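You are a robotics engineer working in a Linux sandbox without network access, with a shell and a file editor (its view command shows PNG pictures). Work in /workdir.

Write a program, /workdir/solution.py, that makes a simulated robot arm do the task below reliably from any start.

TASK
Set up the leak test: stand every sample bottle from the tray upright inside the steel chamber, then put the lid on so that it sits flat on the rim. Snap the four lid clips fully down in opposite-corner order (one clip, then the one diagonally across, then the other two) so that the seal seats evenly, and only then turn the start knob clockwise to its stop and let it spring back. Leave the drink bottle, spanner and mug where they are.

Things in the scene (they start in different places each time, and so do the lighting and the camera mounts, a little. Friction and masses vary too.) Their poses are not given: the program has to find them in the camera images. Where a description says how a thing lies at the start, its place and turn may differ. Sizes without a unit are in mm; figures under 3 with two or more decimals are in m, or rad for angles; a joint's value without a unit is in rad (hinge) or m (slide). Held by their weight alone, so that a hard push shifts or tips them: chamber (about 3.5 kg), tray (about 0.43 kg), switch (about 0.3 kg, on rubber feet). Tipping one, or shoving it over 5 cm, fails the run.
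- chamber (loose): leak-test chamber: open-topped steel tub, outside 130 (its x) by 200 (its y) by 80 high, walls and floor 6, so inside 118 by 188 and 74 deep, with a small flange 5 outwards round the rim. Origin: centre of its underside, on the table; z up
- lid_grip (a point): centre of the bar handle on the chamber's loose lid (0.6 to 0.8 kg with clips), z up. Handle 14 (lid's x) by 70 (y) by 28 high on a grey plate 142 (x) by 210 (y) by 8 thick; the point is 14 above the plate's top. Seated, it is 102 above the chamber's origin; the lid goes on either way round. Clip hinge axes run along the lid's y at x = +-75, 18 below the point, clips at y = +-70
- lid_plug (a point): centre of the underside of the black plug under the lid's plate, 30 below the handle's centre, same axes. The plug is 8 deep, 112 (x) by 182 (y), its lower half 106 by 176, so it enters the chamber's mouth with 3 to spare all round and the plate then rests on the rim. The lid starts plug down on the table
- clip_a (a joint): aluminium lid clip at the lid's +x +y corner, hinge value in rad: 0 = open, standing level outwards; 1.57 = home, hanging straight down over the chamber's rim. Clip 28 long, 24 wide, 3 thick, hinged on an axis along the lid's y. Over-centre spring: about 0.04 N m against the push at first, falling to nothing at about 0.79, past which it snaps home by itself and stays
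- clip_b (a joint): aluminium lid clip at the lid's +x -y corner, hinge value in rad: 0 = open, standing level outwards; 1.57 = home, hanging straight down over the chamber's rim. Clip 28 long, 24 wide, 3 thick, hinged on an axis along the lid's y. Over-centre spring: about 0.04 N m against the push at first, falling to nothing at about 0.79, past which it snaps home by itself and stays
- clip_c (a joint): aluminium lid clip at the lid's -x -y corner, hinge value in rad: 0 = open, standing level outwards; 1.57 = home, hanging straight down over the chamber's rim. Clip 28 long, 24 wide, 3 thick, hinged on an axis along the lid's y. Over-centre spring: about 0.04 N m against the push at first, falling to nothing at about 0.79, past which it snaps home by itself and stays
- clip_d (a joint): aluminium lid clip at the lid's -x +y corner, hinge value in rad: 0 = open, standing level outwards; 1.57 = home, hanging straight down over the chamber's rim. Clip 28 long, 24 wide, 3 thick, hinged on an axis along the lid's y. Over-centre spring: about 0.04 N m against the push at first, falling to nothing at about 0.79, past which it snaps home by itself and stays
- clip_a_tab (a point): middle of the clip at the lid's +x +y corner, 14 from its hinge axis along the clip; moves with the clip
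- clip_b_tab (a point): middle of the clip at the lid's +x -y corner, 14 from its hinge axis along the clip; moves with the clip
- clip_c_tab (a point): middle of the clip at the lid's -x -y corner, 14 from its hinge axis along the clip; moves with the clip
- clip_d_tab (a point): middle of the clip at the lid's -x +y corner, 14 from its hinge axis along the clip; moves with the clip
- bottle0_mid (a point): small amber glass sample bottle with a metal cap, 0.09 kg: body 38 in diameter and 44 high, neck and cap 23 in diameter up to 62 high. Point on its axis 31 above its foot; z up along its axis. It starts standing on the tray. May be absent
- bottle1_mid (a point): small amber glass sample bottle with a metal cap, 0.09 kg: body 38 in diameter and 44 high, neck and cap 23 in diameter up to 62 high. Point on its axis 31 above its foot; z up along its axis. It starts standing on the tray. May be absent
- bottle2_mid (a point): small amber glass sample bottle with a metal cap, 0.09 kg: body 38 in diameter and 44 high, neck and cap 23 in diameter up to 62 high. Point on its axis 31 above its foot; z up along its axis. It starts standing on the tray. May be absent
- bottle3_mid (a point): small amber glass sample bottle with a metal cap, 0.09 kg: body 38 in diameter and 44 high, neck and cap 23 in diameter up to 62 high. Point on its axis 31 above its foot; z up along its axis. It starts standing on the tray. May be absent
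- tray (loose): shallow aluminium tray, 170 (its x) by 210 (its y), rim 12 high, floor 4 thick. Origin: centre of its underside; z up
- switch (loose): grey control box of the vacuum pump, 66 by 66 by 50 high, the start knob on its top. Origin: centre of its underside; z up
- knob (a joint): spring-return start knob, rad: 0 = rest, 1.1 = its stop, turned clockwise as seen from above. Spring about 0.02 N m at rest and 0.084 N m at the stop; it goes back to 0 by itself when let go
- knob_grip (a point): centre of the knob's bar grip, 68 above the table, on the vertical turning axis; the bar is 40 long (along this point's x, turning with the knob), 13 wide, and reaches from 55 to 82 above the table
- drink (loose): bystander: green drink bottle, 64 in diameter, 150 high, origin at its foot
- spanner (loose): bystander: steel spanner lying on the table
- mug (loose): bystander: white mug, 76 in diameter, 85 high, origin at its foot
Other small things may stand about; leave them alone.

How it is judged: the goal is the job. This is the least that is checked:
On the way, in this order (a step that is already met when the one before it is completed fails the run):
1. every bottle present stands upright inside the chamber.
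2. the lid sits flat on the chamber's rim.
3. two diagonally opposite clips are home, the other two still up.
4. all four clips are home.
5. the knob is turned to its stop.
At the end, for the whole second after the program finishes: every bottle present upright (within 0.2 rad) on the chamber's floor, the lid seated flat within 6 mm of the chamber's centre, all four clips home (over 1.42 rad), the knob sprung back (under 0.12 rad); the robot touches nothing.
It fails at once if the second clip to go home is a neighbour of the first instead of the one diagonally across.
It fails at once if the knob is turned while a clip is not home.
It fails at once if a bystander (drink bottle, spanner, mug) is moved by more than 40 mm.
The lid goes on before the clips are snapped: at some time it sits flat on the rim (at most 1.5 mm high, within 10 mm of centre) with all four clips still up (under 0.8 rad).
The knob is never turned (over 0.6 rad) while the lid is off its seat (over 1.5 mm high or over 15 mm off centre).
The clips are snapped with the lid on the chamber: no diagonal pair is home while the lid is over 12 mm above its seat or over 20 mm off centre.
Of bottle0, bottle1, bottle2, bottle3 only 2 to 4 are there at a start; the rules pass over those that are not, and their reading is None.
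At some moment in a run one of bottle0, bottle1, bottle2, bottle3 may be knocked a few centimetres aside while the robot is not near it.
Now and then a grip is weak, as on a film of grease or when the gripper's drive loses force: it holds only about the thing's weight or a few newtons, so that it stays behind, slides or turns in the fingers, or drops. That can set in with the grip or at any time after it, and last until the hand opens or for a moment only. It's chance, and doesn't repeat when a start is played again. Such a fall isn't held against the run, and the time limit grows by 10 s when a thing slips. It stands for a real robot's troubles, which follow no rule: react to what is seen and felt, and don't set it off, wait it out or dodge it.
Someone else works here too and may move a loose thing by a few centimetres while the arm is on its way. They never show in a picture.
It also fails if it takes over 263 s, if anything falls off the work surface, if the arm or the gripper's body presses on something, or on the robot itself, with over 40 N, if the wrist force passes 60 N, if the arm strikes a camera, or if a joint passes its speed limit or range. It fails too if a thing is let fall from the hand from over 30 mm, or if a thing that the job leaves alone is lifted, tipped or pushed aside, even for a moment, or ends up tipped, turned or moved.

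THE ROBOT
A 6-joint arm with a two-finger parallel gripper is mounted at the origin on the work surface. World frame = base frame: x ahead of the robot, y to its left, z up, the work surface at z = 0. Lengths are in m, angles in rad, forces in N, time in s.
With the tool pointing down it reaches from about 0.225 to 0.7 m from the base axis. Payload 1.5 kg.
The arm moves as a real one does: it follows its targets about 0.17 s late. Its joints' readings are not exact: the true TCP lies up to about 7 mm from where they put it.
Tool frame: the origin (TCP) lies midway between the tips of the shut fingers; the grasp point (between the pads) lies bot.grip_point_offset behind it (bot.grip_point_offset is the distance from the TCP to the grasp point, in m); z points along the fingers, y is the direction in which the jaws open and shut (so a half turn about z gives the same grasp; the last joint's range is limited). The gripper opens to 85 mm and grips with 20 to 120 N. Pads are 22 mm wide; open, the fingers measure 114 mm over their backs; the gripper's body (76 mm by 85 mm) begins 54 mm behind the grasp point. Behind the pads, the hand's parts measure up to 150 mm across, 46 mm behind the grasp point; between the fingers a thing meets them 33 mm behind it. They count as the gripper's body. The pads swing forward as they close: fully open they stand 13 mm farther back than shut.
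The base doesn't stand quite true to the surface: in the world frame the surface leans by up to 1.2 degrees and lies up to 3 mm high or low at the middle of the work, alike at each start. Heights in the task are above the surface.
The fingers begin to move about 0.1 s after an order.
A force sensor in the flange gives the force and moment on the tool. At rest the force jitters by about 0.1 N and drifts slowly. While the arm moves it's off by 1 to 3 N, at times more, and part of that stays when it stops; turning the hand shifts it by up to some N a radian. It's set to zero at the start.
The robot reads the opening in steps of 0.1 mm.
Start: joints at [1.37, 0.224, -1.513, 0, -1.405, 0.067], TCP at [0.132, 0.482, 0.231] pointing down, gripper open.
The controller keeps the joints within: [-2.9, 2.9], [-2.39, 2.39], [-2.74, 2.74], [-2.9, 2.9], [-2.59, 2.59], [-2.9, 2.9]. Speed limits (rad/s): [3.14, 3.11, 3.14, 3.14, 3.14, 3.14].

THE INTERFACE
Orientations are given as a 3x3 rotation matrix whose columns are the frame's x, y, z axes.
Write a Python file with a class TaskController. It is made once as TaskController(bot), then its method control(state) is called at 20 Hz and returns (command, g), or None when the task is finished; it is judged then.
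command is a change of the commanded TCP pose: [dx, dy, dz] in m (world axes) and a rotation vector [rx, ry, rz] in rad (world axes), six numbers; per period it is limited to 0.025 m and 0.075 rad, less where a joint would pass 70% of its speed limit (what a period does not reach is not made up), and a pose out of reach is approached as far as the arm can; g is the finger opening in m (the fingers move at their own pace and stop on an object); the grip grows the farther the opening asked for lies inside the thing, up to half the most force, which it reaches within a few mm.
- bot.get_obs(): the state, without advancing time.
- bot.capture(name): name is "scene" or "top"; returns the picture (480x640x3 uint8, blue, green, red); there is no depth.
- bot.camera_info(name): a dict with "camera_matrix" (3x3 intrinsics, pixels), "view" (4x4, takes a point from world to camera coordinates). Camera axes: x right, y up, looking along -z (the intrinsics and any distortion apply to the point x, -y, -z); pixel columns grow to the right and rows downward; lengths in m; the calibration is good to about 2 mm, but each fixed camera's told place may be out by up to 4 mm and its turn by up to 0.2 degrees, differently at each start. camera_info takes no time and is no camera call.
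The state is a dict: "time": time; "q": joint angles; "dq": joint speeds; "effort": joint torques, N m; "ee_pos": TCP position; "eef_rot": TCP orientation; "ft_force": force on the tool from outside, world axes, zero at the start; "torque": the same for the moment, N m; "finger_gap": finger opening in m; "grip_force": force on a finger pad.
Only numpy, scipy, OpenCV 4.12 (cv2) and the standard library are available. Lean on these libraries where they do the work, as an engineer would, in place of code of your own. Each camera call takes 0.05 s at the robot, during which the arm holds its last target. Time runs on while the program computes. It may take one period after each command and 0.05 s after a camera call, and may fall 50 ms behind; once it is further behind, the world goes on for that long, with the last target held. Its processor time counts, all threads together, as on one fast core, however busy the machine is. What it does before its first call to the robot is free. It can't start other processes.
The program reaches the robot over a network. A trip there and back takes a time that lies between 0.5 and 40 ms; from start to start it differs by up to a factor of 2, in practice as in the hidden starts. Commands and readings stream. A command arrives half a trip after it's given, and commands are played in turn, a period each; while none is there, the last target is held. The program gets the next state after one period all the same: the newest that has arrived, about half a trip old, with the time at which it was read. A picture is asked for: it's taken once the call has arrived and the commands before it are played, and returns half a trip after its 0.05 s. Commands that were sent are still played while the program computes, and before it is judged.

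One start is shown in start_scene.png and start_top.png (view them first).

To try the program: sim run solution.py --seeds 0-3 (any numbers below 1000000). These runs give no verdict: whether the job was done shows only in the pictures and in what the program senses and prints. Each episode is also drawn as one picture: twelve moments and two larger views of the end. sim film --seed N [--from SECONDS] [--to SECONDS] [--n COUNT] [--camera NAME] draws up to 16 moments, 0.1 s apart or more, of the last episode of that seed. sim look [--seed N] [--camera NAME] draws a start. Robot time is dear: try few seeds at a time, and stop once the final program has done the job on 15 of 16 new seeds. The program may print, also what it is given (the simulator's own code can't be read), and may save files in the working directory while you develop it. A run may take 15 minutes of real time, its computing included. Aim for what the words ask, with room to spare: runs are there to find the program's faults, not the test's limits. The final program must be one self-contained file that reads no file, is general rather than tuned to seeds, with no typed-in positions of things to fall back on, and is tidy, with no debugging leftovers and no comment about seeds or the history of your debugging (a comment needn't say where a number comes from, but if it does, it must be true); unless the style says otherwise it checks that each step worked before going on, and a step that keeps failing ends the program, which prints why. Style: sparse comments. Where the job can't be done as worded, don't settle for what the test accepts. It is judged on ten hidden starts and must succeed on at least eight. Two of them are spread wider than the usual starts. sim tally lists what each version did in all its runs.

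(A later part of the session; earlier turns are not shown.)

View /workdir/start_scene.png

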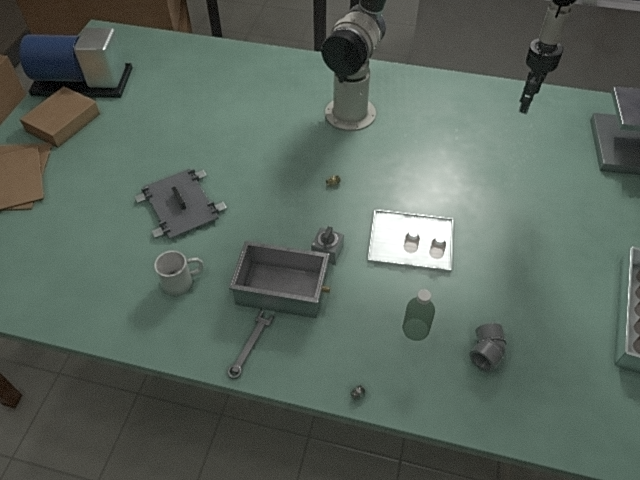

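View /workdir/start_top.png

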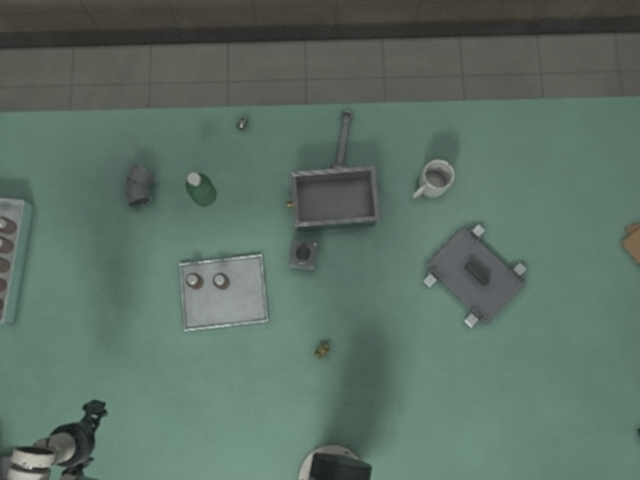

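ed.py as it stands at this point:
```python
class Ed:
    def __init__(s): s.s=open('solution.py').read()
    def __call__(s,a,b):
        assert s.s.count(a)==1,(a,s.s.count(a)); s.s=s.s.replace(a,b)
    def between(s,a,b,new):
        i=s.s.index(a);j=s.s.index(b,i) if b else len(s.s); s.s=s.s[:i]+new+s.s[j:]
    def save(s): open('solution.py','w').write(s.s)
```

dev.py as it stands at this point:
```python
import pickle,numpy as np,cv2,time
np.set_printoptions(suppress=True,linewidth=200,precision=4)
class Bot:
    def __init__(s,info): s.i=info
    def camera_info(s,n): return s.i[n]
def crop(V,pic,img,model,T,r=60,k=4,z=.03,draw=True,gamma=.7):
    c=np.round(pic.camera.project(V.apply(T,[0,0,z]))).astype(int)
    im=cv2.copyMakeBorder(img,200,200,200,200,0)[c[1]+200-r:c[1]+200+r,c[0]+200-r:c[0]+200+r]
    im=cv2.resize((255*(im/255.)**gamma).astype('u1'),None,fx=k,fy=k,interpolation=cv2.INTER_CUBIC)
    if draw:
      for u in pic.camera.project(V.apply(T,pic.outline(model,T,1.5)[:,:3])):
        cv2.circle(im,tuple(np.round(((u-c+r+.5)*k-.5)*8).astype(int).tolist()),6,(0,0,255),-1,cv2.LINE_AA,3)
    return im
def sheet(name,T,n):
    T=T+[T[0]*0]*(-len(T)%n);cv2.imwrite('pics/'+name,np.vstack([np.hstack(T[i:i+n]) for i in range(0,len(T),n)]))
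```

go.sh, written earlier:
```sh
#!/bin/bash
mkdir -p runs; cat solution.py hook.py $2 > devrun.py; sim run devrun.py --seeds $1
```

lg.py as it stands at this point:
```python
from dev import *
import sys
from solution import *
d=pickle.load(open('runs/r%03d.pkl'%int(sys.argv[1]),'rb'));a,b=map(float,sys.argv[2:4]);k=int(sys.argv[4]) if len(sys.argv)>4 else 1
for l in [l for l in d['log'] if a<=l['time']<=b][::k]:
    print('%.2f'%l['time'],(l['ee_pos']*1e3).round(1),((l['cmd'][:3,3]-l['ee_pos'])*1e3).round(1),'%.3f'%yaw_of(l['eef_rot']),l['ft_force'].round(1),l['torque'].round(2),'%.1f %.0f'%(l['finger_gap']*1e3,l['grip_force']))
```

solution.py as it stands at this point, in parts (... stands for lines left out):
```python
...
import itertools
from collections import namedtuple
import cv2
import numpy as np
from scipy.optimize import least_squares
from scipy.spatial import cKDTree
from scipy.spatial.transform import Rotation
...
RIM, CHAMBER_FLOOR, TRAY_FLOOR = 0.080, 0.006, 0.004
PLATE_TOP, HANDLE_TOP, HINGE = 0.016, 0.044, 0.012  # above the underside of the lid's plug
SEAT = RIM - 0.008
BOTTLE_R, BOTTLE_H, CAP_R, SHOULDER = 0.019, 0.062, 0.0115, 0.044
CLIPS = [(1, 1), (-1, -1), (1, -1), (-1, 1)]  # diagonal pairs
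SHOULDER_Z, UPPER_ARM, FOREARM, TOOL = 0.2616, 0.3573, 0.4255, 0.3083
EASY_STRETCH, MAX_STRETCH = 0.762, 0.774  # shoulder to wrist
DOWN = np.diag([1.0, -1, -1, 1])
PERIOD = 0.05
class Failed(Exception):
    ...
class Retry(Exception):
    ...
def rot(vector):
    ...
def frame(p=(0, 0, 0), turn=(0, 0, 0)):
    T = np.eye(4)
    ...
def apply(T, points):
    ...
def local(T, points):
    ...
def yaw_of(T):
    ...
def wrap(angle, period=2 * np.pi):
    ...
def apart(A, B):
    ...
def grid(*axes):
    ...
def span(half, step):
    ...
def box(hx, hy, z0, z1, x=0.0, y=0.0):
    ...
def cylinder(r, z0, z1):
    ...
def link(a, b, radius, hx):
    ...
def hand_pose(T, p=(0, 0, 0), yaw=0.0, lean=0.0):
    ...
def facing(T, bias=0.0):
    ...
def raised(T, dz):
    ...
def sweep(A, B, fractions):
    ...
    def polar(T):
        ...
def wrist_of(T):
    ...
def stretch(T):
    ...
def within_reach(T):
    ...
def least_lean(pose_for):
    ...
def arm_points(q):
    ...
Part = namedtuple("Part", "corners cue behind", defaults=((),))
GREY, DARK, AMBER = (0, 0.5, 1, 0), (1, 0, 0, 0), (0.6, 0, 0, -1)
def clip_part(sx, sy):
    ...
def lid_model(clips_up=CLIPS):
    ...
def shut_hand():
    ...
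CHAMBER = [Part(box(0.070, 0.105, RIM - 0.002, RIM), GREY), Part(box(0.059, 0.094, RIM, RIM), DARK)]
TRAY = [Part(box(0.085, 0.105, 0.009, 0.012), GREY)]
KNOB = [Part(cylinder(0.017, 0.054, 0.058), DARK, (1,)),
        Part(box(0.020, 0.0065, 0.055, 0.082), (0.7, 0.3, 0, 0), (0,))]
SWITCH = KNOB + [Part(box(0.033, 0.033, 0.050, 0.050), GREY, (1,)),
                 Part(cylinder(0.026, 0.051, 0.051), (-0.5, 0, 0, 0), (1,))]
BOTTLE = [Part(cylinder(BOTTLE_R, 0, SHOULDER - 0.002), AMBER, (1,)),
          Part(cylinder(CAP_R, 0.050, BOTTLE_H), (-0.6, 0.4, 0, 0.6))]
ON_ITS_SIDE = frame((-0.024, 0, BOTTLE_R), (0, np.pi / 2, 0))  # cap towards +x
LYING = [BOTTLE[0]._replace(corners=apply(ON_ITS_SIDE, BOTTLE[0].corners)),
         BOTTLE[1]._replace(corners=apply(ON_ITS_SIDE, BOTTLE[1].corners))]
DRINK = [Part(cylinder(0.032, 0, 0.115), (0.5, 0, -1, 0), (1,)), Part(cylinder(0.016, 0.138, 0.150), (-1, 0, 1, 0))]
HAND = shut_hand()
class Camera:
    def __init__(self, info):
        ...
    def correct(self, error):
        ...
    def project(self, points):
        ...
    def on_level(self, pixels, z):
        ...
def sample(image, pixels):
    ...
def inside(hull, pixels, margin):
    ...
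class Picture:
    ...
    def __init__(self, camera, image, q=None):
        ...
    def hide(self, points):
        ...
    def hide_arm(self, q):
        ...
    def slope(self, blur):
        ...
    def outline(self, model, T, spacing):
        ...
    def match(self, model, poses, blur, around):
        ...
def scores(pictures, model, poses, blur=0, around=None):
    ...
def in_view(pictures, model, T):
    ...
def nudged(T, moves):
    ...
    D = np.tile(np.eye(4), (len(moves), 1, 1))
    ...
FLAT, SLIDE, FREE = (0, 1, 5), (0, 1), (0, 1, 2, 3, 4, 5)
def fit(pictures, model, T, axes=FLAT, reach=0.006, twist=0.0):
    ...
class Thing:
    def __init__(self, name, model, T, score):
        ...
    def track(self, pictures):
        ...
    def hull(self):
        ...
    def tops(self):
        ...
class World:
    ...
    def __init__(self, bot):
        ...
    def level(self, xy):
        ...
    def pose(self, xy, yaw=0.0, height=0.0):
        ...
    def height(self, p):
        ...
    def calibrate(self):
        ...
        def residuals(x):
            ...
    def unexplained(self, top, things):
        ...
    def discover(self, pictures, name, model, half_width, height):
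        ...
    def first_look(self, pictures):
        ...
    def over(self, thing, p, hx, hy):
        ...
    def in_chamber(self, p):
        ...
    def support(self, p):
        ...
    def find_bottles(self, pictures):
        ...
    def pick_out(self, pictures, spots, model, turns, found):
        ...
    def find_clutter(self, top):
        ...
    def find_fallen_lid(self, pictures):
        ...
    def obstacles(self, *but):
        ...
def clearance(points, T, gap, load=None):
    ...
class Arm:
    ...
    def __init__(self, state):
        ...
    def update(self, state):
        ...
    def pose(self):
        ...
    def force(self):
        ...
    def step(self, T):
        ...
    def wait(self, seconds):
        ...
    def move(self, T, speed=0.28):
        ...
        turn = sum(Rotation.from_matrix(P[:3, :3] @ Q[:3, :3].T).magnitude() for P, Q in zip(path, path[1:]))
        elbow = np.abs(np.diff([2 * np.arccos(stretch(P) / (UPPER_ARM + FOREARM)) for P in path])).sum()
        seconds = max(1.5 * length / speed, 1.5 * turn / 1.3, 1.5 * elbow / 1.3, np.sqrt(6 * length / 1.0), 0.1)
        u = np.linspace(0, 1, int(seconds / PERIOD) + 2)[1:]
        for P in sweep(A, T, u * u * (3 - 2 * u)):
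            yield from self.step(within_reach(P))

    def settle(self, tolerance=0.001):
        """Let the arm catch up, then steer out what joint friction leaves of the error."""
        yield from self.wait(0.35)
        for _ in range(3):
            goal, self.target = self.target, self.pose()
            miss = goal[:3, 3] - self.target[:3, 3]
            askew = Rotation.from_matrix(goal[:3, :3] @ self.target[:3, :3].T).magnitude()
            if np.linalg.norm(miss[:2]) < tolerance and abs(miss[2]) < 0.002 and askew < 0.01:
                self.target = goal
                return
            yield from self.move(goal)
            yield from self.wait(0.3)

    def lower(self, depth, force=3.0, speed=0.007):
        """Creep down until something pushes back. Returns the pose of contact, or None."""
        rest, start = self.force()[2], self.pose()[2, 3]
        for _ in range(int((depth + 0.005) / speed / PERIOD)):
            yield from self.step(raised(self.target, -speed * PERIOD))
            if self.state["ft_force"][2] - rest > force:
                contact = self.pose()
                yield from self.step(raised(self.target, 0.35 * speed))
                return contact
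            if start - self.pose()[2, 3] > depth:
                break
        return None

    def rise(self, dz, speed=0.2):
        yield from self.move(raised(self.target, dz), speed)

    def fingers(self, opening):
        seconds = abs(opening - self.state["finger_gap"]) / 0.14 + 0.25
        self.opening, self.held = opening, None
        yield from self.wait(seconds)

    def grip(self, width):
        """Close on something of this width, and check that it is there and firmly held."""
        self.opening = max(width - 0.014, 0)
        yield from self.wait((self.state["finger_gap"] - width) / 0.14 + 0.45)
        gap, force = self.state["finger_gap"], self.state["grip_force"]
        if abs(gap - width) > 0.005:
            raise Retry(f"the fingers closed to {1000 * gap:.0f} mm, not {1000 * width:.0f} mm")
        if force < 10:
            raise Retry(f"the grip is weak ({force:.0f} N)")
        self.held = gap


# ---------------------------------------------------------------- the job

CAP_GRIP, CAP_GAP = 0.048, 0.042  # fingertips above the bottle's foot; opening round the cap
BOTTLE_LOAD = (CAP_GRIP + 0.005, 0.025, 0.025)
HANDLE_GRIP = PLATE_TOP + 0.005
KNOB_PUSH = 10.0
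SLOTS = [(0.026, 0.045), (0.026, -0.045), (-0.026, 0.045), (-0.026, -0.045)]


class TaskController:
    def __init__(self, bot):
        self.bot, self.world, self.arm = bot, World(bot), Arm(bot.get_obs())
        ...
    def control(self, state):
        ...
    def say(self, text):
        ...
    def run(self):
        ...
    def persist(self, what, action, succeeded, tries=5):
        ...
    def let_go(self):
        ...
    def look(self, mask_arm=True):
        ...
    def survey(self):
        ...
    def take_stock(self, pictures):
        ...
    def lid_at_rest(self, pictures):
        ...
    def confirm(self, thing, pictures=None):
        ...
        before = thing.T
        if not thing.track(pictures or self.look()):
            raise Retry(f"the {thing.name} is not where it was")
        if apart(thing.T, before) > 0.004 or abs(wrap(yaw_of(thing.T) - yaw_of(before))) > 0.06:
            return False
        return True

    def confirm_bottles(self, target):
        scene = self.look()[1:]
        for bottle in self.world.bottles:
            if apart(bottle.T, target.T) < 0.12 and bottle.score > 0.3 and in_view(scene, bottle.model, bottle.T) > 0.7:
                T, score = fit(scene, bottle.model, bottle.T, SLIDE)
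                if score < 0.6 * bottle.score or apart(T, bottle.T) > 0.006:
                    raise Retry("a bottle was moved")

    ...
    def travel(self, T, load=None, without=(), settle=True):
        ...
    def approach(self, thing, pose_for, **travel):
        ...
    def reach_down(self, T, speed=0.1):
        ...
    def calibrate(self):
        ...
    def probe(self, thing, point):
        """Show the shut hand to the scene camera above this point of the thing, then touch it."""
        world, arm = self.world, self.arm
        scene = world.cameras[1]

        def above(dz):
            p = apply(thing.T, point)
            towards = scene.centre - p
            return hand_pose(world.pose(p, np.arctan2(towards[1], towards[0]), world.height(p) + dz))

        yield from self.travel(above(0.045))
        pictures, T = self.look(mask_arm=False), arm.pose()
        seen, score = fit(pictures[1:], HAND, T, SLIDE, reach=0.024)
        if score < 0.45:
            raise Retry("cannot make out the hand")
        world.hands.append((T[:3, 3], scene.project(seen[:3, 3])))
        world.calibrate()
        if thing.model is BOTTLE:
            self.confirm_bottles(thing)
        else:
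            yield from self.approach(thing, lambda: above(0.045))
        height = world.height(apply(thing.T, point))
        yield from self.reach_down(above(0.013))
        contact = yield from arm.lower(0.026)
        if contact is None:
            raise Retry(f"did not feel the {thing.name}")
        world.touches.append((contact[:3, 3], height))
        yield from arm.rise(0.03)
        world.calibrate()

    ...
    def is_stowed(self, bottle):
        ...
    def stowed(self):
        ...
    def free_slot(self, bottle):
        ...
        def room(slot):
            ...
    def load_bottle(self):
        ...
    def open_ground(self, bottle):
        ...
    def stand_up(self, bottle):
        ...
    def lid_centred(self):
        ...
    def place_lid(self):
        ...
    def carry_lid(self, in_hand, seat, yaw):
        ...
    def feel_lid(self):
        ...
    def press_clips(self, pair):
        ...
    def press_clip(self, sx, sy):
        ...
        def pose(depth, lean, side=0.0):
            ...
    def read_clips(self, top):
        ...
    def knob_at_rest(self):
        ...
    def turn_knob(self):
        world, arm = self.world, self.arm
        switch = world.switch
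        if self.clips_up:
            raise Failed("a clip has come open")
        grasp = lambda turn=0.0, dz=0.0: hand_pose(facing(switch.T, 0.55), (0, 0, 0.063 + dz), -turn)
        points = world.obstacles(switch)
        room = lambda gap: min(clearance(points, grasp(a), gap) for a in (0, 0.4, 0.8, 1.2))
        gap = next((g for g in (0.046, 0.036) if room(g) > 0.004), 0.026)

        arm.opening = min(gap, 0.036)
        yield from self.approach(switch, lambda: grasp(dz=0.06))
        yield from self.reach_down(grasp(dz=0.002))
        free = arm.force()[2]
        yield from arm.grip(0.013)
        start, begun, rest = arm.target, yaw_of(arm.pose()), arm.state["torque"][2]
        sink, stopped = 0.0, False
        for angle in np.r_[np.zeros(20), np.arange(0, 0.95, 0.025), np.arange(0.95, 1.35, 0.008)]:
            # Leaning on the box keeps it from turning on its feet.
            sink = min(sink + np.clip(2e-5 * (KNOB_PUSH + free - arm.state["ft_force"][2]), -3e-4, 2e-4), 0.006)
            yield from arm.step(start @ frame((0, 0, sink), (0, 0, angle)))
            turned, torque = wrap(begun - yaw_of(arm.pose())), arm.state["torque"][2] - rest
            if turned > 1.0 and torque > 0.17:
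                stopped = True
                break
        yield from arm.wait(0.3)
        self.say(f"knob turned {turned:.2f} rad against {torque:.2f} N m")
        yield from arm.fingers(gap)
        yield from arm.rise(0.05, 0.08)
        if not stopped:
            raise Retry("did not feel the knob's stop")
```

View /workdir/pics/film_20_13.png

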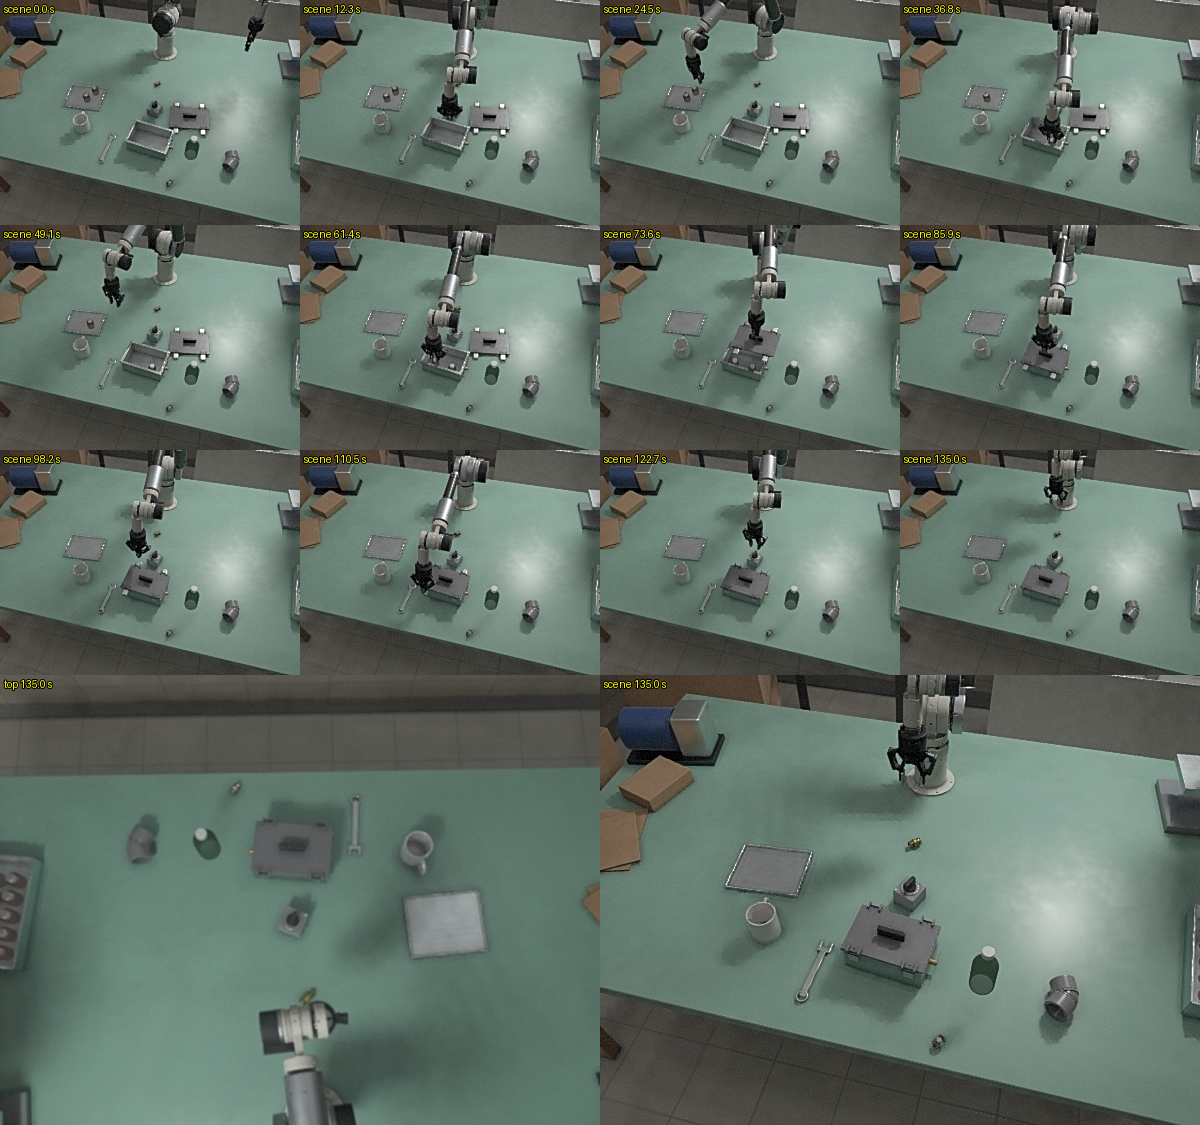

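```bash
cd /workdir; python3 - <<'E'
from ed import Ed
r=Ed()
r.between("    def settle(","    def lower(",'''    def settle(self, tolerance=0.0008):
        """Let the arm catch up, then overdrive it briefly past what joint friction leaves."""
        goal = self.target
        yield from self.wait(0.35)
        if np.linalg.norm(goal[:3, 3] - self.state["ee_pos"]) > 0.006:  # some commands were cut short
            self.target = self.pose()
            yield from self.move(goal)
            yield from self.wait(0.35)
        for _ in range(24):
            miss = goal[:3, 3] - self.state["ee_pos"]
            if np.linalg.norm(miss[:2]) < tolerance and abs(miss[2]) < 0.002:
                break
            yield from self.step(frame(np.clip(0.15 * miss, -2.5e-4, 2.5e-4)) @ self.target)
        yield from self.step(goal)

''')
r.between("    def grip(","\n\n# ---------------------------------------------------------------- the job",'''    def grip(self, width):
        """Close on something of this width, and check that it is there and firmly held."""
        for _ in range(2):
            self.opening = max(width - 0.014, 0)
            yield from self.wait((self.state["finger_gap"] - width) / 0.14 + 0.45)
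            gap, force = self.state["finger_gap"], self.state["grip_force"]
            if not -0.007 < gap - width < 0.004:
                raise Retry(f"the fingers closed to {1000 * gap:.0f} mm, not {1000 * width:.0f} mm")
            if force > 10:
                self.held = gap
                return
            print(f"          weak grip ({force:.0f} N)")
            yield from self.fingers(min(width + 0.015, 0.085))
        raise Retry("the grip stays weak")
''')
r.between("        start, begun, rest = ","        yield from arm.fingers(gap)\n        yield from arm.rise(0.05, 0.08)",'''        start, begun = arm.target, yaw_of(arm.pose())
        sink, torques, stopped = 0.0, [], False
        for angle in np.r_[np.zeros(20), np.arange(0, 0.95, 0.025), np.arange(0.95, 1.35, 0.008)]:
            # Leaning on the box keeps it from turning on its feet.
            sink = min(sink + np.clip(2e-5 * (KNOB_PUSH + free - arm.state["ft_force"][2]), -3e-4, 2e-4), 0.006)
            yield from arm.step(start @ frame((0, 0, sink), (0, 0, angle)))
            turned = wrap(begun - yaw_of(arm.pose()))
            torques.append(arm.state["torque"][2])
            jump = min(torques[-2:]) - np.median(torques[-20:])
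            if turned > 1.0 and jump > 0.06:
                stopped = True
                break
        yield from arm.wait(0.3)
        self.say(f"knob turned {turned:.2f} rad, torque jump {jump:.2f} N m")
''')
r("KNOB_PUSH = 10.0","KNOB_PUSH = 12.0")
r.save()
E
cat > an.py <<'E'
from dev import *
import sys
import solution as V
from solution import *
def load(k):
    d=pickle.load(open('runs/r%03d.pkl'%k,'rb'));return d
def world(d,w):
    W=World(Bot(d['info']))
    for c,v in zip(W.cameras,w['views']):
        c.told=v;c.correct(np.zeros(6))
    W.plane=w['plane'];W.brass=w['brass'];W.count=w['count']
    M=dict(chamber=CHAMBER,lid=lid_model(),tray=TRAY,switch=SWITCH,bottle=BOTTLE)
    for n,T,s,ly in w['things']:
        t=Thing(n,LYING if ly else M[n],T,s)
        if n=='bottle':W.bottles.append(t)
        else:W.things.append(t);setattr(W,n,t)
    return W
def shot(d,i):
    s=d['shots'][i];W=world(d,s['world']);I=np.load(s['file'])
    return s,W,I,[Picture(c,im,s['st']['q']) for c,im in zip(W.cameras,I)]
def eeT(st):
    T=np.eye(4);T[:3,:3]=st['eef_rot'];T[:3,3]=st['ee_pos'];return T
if __name__=='__main__':
  for k in map(int,sys.argv[1:]):
    d=load(k);S=d['shots'];print('run',k,'plane',d['end']['plane'])
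    for i in range(1,len(S)):
        s,W,I,P=shot(d,i);N=world(d,S[i+1]['world'] if i+1<len(S) else d['end']);o=''
        if s['who']=='survey':
            o=' '.join('%s %.2f'%(t.name[:3],scores(P,t.model,t.T[None])[0]/t.score) for t in N.things)
            o+=' bot '+' '.join('%.2f%s'%(scores(P[:1],b.model,b.T[None])[0],(1e3*local(facing(N.chamber.T),b.T[:3,3])[:2]).round().astype(int) if N.in_chamber(b.T[:3,3]) else '') for b in N.bottles)
            if N.height(N.lid.T[:3,3])>.05: o=o[:36]+' clips %s lid-ch %s %.3f'%(np.round([scores(P[:1],[clip_part(*c)],N.lid.T[None])[0] for c in CLIPS],2),(1e3*local(N.chamber.T,N.lid.T[:3,3])).round(1),wrap(yaw_of(N.lid.T)-yaw_of(N.chamber.T),np.pi))
        elif s['who']=='carry_lid':
            X=N.lid.T;F,fs=fit(P,lid_model(),X,FREE);T=eeT(s['st'])
            E=W.lid.T;X,sc=fit(P,lid_model(),T@np.linalg.inv(np.linalg.inv(E)@[eeT(l) for l in d['log'] if l['time']<s['st']['time'] and l['grip_force']<5][-1]),reach=.012,twist=.05);F,fs=fit(P,lid_model(),X,FREE)
            o='lid in tool %s yaw %.3f score %.2f free %.2f %s'%((1e3*local(T,X[:3,3])).round(1),wrap(yaw_of(X)-yaw_of(T),np.pi/2),sc,fs,Rotation.from_matrix((np.linalg.inv(X)@F)[:3,:3]).as_rotvec().round(3))
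        elif s['who']=='confirm':
            t=min(N.things,key=lambda t:apart(t.T,eeT(s['st'])) if t.name!='chamber' or N.height(N.lid.T[:3,3])<.05 else 9);u=getattr(W,t.name)
            o='%s %.2f shift %s'%(t.name,scores(P,t.model,t.T[None])[0]/t.score,(1e3*(t.T-u.T)[:2,3]).round(1))
        elif s['who']=='confirm_bottles':
            o=' '.join('%.2f/%.2f v%.1f d%.1f'%(f[1],b.score,in_view(P[1:],b.model,b.T),1e3*apart(f[0],b.T)) for b in W.bottles if apart(b.T,eeT(s['st']))<.12 for f in[fit(P[1:],b.model,b.T,SLIDE)])
        print('%2d %5.1f %s'%(i,s['st']['time'],s['who']),o)
E
./go.sh 1-3; python3 an.py 0 1 2 3
```

```text
seed 1: ran (152.32 s, 2.09 s of it while the program computed)
  peaks (forces smoothed over 0.04 s; joint_speed as a share of its limit): {'wrist_N': 14.76, 'joint_speed': 0.42}; upsets: ['bottle2 knocked at 42.3 s']
  printed:
    /workdir/runs/r001.pkl
       0.0 s  found 4 sample bottles
      19.5 s  calibrated, largest misfit 1.3 sigma
      35.9 s  load a bottle: ok
      43.3 s  load a bottle: it slipped out of the fingers
      57.8 s  load a bottle: ok
      72.2 s  load a bottle: ok
      86.8 s  load a bottle: ok
     100.3 s  the lid stands 2.5 mm high
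     103.4 s  the lid stands 4.0 mm high
     106.3 s  the lid stands 4.0 mm high
     116.1 s  lid handle +0.3 mm from its seated height
     117.8 s  seat the lid: ok
     125.7 s  snap a diagonal pair of clips: ok
     139.5 s  snap a diagonal pair of clips: ok
     148.0 s  knob turned 1.14 rad, torque jump 0.07 N m
     150.8 s  turn the knob: ok
     150.8 s  done
seed 2: ran (131.75 s, 4.28 s of it while the program computed)
  peaks (forces smoothed over 0.04 s; joint_speed as a share of its limit): {'wrist_N': 16.07, 'joint_speed': 0.41}; upsets: ['chamber was moved 19 mm at 8.5 s', 'bottle3 knocked at 52.0 s']
  printed:
    /workdir/runs/r002.pkl
       0.0 s  found 3 sample bottles
      10.2 s  the chamber was moved
      21.2 s  calibrated, largest misfit 1.1 sigma
              weak grip (8 N)
      38.1 s  load a bottle: ok
      52.8 s  load a bottle: ok
      67.6 s  load a bottle: ok
      76.3 s  the chamber was moved
      88.5 s  lid handle +0.1 mm from its seated height
      90.1 s  seat the lid: ok
     103.7 s  snap a diagonal pair of clips: ok
     118.1 s  snap a diagonal pair of clips: ok
     126.6 s  knob turned 1.12 rad, torque jump 0.06 N m
     129.8 s  turn the knob: ok
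     129.8 s  done
seed 3: ran (146.5 s, 5.05 s of it while the program computed)
  peaks (forces smoothed over 0.04 s; joint_speed as a share of its limit): {'wrist_N': 22.74, 'joint_speed': 0.46}; upsets: ['chamber was moved 25 mm at 8.2 s', 'bottle3 knocked at 36.7 s']
  printed:
    /workdir/runs/r003.pkl
       0.0 s  found 4 sample bottles
      10.5 s  the chamber was moved
      21.5 s  calibrated, largest misfit 1.5 sigma
      37.7 s  load a bottle: ok
      53.3 s  load a bottle: ok
      68.0 s  load a bottle: ok
      83.3 s  load a bottle: ok
     101.8 s  lid handle +0.2 mm from its seated height
     103.5 s  seat the lid: ok
     117.5 s  snap a diagonal pair of clips: ok
     132.9 s  snap a diagonal pair of clips: ok
     141.5 s  knob turned 1.13 rad, torque jump 0.10 N m
     144.7 s  turn the knob: ok
     144.7 s  done
seed 1 drawn, picture: /workdir/pics/film_23_1.png
seed 2 drawn, picture: /workdir/pics/film_23_2.png
seed 3 drawn, picture: /workdir/pics/film_23_3.png
3 run
run 0 plane [-0.0006 -0.0064 -0.0052]
 1   3.3 probe 
 2   3.9 confirm lid 1.12 shift [-1.5 -1.2]
 3   9.4 probe 
 4  10.1 confirm chamber 0.91 shift [-17.3 -26.7]
 5  11.6 confirm chamber 0.93 shift [-0. -0.]
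 6  17.0 probe 
 7  17.0 confirm_bottles 0.53/0.55 v1.0 d0.3 0.52/0.55 v1.0 d1.2
 8  22.7 survey cha 0.99 lid 1.05 tra 0.98 swi 1.01 bot 0.46 0.45
 9  25.3 confirm_bottles 0.53/0.52 v1.0 d1.4 0.53/0.53 v1.0 d1.0
10  32.8 confirm chamber 0.95 shift [ 0.3 -0. ]
11  41.0 survey cha 1.00 lid 1.05 tra 0.99 swi 1.01 bot 0.46[33 45] 0.45
12  43.8 confirm_bottles 0.53/0.54 v1.0 d0.3
13  50.1 survey cha 1.00 lid 1.05 tra 0.98 swi 1.02 bot 0.46[33 45] 0.45
14  52.7 confirm_bottles 0.53/0.51 v1.0 d0.3
15  60.1 confirm chamber 0.97 shift [ 0.3 -0.3]
16  66.0 survey cha 1.01 lid 1.05 tra 0.98 swi 1.01 bot 0.48[ 30 -46] 0.46[33 45]
17  68.6 confirm lid 1.10 shift [-1.   0.1]
18  74.6 carry_lid lid in tool [-0.3  1.3 20.7] yaw -0.004 score 0.55 free 0.56 [ 0.019 -0.027 -0.002]
19  89.4 survey cha 0.37 lid 1.04 tra 0.98 swi 1.02  clips [0.63 0.62 0.69 0.6 ] lid-ch [ 0.7  1.3 72. ] 0.002
20  92.1 confirm lid 0.97 shift [-0.3  0. ]
21  98.3 confirm switch 1.12 shift [0. 0.]
22 103.9 survey cha 0.39 lid 0.88 tra 0.99 swi 1.01  clips [0.09 0.08 0.69 0.59] lid-ch [ 0.7  1.9 72. ] 0.002
23 107.9 confirm lid 0.92 shift [-0.4 -0.7]
24 115.0 confirm lid 0.73 shift [-0.2  0.6]
25 120.7 survey cha 0.40 lid 0.70 tra 0.98 swi 1.01  clips [0.09 0.08 0.07 0.06] lid-ch [ 0.7  1.8 72. ] 0.004
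26 123.0 confirm switch 1.08 shift [-0.7 -0.4]
27 133.4 survey cha 0.40 lid 0.69 tra 0.99 swi 1.01  clips [0.1  0.08 0.06 0.07] lid-ch [ 0.7  1.8 72. ] -0.001
run 1 plane [-0.0005 -0.009  -0.0047]
 1   3.0 probe 
 2   3.0 confirm_bottles 0.58/0.55 v0.6 d2.0 0.65/0.65 v1.0 d1.0 0.41/0.55 v0.2 d3.4 0.68/0.66 v0.9 d0.9
 3   9.0 probe 
 4   9.7 confirm chamber 1.02 shift [0.6 1.2]
 5  15.1 probe 
 6  15.8 confirm lid 1.02 shift [0.1 0.4]
 7  21.2 survey cha 0.99 lid 0.99 tra 0.99 swi 0.97 bot 0.55 0.53 0.52 0.56
 8  23.5 confirm_bottles 0.62/0.56 v1.0 d1.7 0.67/0.66 v1.0 d1.0 0.63/0.65 v1.0 d0.8 0.53/0.53 v1.0 d2.1
 9  29.5 confirm chamber 0.95 shift [-0.3  0.3]
10  35.9 survey cha 1.00 lid 0.99 tra 0.99 swi 0.98 bot 0.52 0.53 0.55 0.49[26 46]
11  38.4 confirm_bottles 0.65/0.61 v1.0 d1.3 0.65/0.66 v1.0 d0.8 0.55/0.55 v1.0 d0.7
12  43.3 survey cha 1.00 lid 0.98 tra 1.00 swi 0.97 bot 0.55 0.50 0.47 0.49[26 46]
13  45.4 confirm_bottles 0.65/0.60 v0.9 d0.7 0.56/0.50 v1.0 d2.6 0.57/0.57 v1.0 d1.0
14  51.5 confirm chamber 1.04 shift [ 0.2 -0.7]
15  57.8 survey cha 1.02 lid 0.98 tra 1.00 swi 0.98 bot 0.50 0.51[ 25 -46] 0.49[26 46] 0.47
16  60.3 confirm_bottles 0.58/0.50 v0.9 d3.2 0.62/0.57 v0.9 d1.8
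17  66.0 confirm chamber 1.02 shift [0.1 0.7]
18  72.2 survey cha 1.04 lid 0.99 tra 1.00 swi 0.97 bot 0.52 0.51[ 25 -46] 0.50[-26  47] 0.49[26 46]
19  74.5 confirm_bottles 0.61/0.61 v1.0 d1.7
20  80.6 confirm chamber 1.12 shift [0. 0.]
21  86.8 survey cha 1.05 lid 0.98 tra 1.00 swi 0.97 bot 0.51[-27 -44] 0.51[ 25 -46] 0.50[-26  47] 0.48[26 46]
22  89.2 confirm lid 1.00 shift [0.1 0.4]
23  96.6 carry_lid lid in tool [ 2.8  0.5 21.7] yaw -0.003 score 0.47 free 0.48 [-0.008 -0.019  0.005]
24 117.8 survey cha 0.33 lid 0.96 tra 1.00 swi 0.92  clips [0.34 0.55 0.57 0.46] lid-ch [ 0.6  4.6 72. ] -0.005
25 120.2 confirm lid 0.97 shift [-0.3  0. ]
26 125.7 survey cha 0.34 lid 0.90 tra 1.00 swi 0.92  clips [0.33 0.11 0.59 0.48] lid-ch [ 0.6  4.6 72. ] -0.010
27 128.2 confirm lid 0.94 shift [0. 0.]
28 134.0 confirm switch 0.82 shift [0. 0.]
29 139.5 survey cha 0.36 lid 0.76 tra 1.00 swi 0.96  clips [0.36 0.12 0.14 0.12] lid-ch [ 0.6  4.4 72. ] 0.001
30 141.3 confirm switch 0.96 shift [ 0.4 -0.2]
31 150.8 survey cha 0.37 lid 0.76 tra 1.00 swi 0.95  clips [0.35 0.12 0.14 0.12] lid-ch [ 0.6  4.4 72. ] -0.001
run 2 plane [-0.0007 -0.0069 -0.0047]
 1   2.9 probe 
 2   2.9 confirm_bottles 0.47/0.49 v1.0 d3.7 0.66/0.67 v1.0 d0.0 0.62/0.63 v1.0 d1.6
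 3   9.5 probe 
 4  10.2 confirm chamber 0.97 shift [-4.8 18.4]
 5  11.8 confirm chamber 0.96 shift [1.  0.6]
 6  17.0 probe 
 7  17.7 confirm lid 1.01 shift [0.1 0.7]
 8  22.8 survey cha 0.97 lid 0.97 tra 0.99 swi 0.95 bot 0.56 0.55 0.55
 9  25.3 confirm_bottles 0.55/0.49 v0.9 d1.0 0.00/0.67 v0.0 d0.0 0.63/0.62 v1.0 d1.0
10  31.7 confirm chamber 1.00 shift [0.8 0.6]
11  38.1 survey cha 0.97 lid 0.97 tra 0.99 swi 0.95 bot 0.55 0.55 0.52[28 46]
12  40.5 confirm_bottles 0.65/0.67 v0.9 d1.0 0.62/0.62 v1.0 d1.0
13  46.5 confirm chamber 0.97 shift [ 0.7 -0.1]
14  52.8 survey cha 0.97 lid 0.97 tra 1.00 swi 0.95 bot 0.56[ -5 -19] 0.55 0.52[27 46]
15  55.5 confirm_bottles 0.62/0.62 v0.9 d0.4
16  61.4 confirm chamber 1.01 shift [0.1 0.7]
17  67.6 survey cha 0.98 lid 0.96 tra 1.00 swi 0.95 bot 0.56[ -5 -19] 0.54[-26  46] 0.51[27 46]
18  69.7 confirm lid 1.03 shift [0.2 0.2]
19  76.3 carry_lid lid in tool [ 1.3 -0.1 21.6] yaw 0.002 score 0.51 free 0.52 [ 0.005 -0.02   0.002]
20  77.7 carry_lid lid in tool [-105.2 -256.4  -86.5] yaw 0.644 score 0.02 free 0.02 [ 0.028  0.02  -0.017]
21  90.1 survey cha 0.34 lid 0.93 tra 1.00 swi 0.95  clips [0.49 0.64 0.69 0.61] lid-ch [ 1.6 -0.  72. ] -0.002
22  92.5 confirm lid 0.97 shift [-0.9  0.5]
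23  98.3 confirm lid 0.87 shift [ 1.2 -0.5]
24 103.7 survey cha 0.36 lid 0.79 tra 1.00 swi 0.94  clips [0.23 0.04 0.69 0.6 ] lid-ch [ 1.6  0.3 72. ] -0.007
25 106.4 confirm lid 0.80 shift [ 0.2 -0.4]
26 112.2 confirm switch 1.07 shift [0. 0.]
27 118.1 survey cha 0.37 lid 0.62 tra 1.01 swi 0.96  clips [0.23 0.04 0.1  0.04] lid-ch [ 1.8  0.5 72. ] -0.008
28 120.1 confirm switch 1.12 shift [-0.3  0.1]
29 129.8 survey cha 0.37 lid 0.62 tra 1.00 swi 0.94  clips [0.23 0.04 0.11 0.04] lid-ch [ 1.8  0.2 72. ] -0.008
run 3 plane [-0.0007 -0.0069 -0.0051]
 1   3.0 probe 
 2   3.0 confirm_bottles 0.60/0.59 v1.0 d1.7 0.59/0.56 v1.0 d2.6 0.58/0.56 v1.0 d2.0 0.56/0.52 v1.0 d2.5
 3   9.4 probe 
 4  10.5 confirm chamber 1.00 shift [-13.5  22.5]
 5  12.3 confirm chamber 0.94 shift [2.3 0.6]
 6  17.3 probe 
 7  18.0 confirm lid 0.99 shift [-0.1  1.3]
 8  23.0 survey cha 0.95 lid 0.97 tra 0.99 swi 0.95 bot 0.53 0.49 0.50 0.51
 9  25.3 confirm_bottles 0.59/0.54 v1.0 d4.3 0.60/0.60 v1.0 d0.3 0.56/0.57 v1.0 d0.3
10  31.3 confirm chamber 1.00 shift [0.4 0.3]
11  37.7 survey cha 0.96 lid 0.97 tra 0.98 swi 0.94 bot 0.50 0.50 0.51 0.49[13 59]
12  40.2 confirm_bottles 0.60/0.60 v1.0 d0.3 0.50/0.49 v1.0 d0.8 0.52/0.55 v1.0 d0.8
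13  47.0 confirm chamber 0.95 shift [0.7 0. ]
14  53.3 survey cha 0.96 lid 0.97 tra 0.98 swi 0.94 bot 0.51 0.49[ 27 -46] 0.50 0.50[13 58]
15  55.8 confirm_bottles 0.54/0.49 v1.0 d2.1 0.56/0.54 v1.0 d1.3
16  61.7 confirm chamber 0.99 shift [0.4 0. ]
17  68.0 survey cha 0.97 lid 0.97 tra 0.98 swi 0.95 bot 0.49[-26 -46] 0.48[ 27 -46] 0.51 0.50[13 58]
18  70.9 confirm_bottles 0.57/0.54 v1.0 d1.4
19  77.1 confirm chamber 1.00 shift [0.4 0. ]
20  83.3 survey cha 0.97 lid 0.97 tra 0.98 swi 0.95 bot 0.52[-27  20] 0.50[-26 -45] 0.49[ 27 -46] 0.49[13 58]
21  85.5 confirm lid 1.02 shift [0.1 0.3]
22  91.4 carry_lid lid in tool [ 0.6  1.1 21.6] yaw 0.004 score 0.51 free 0.52 [-0.029  0.045 -0.009]
23 103.5 survey cha 0.37 lid 0.88 tra 0.98 swi 0.95  clips [0.49 0.67 0.6  0.65] lid-ch [ 1.3 -1.  72. ] -0.007
24 106.1 confirm lid 0.91 shift [-0.   0.3]
25 112.0 confirm switch 0.88 shift [0. 0.]
26 117.5 survey cha 0.39 lid 0.72 tra 0.98 swi 0.95  clips [-0.02  0.11  0.6   0.64] lid-ch [ 1.3 -0.7 72. ] -0.007
27 120.6 confirm lid 0.71 shift [ 1.  -0.3]
28 127.0 confirm lid 0.62 shift [-0.7  0.3]
29 132.9 survey cha 0.40 lid 0.56 tra 0.99 swi 0.95  clips [0.01 0.12 0.08 0.03] lid-ch [ 1.3 -1.  72. ] 0.008
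30 135.0 confirm switch 1.13 shift [0. 0.]
31 144.7 survey cha 0.40 lid 0.56 tra 0.99 swi 0.94  clips [0.01 0.11 0.09 0.04] lid-ch [ 1. -1. 72.] 0.003
```

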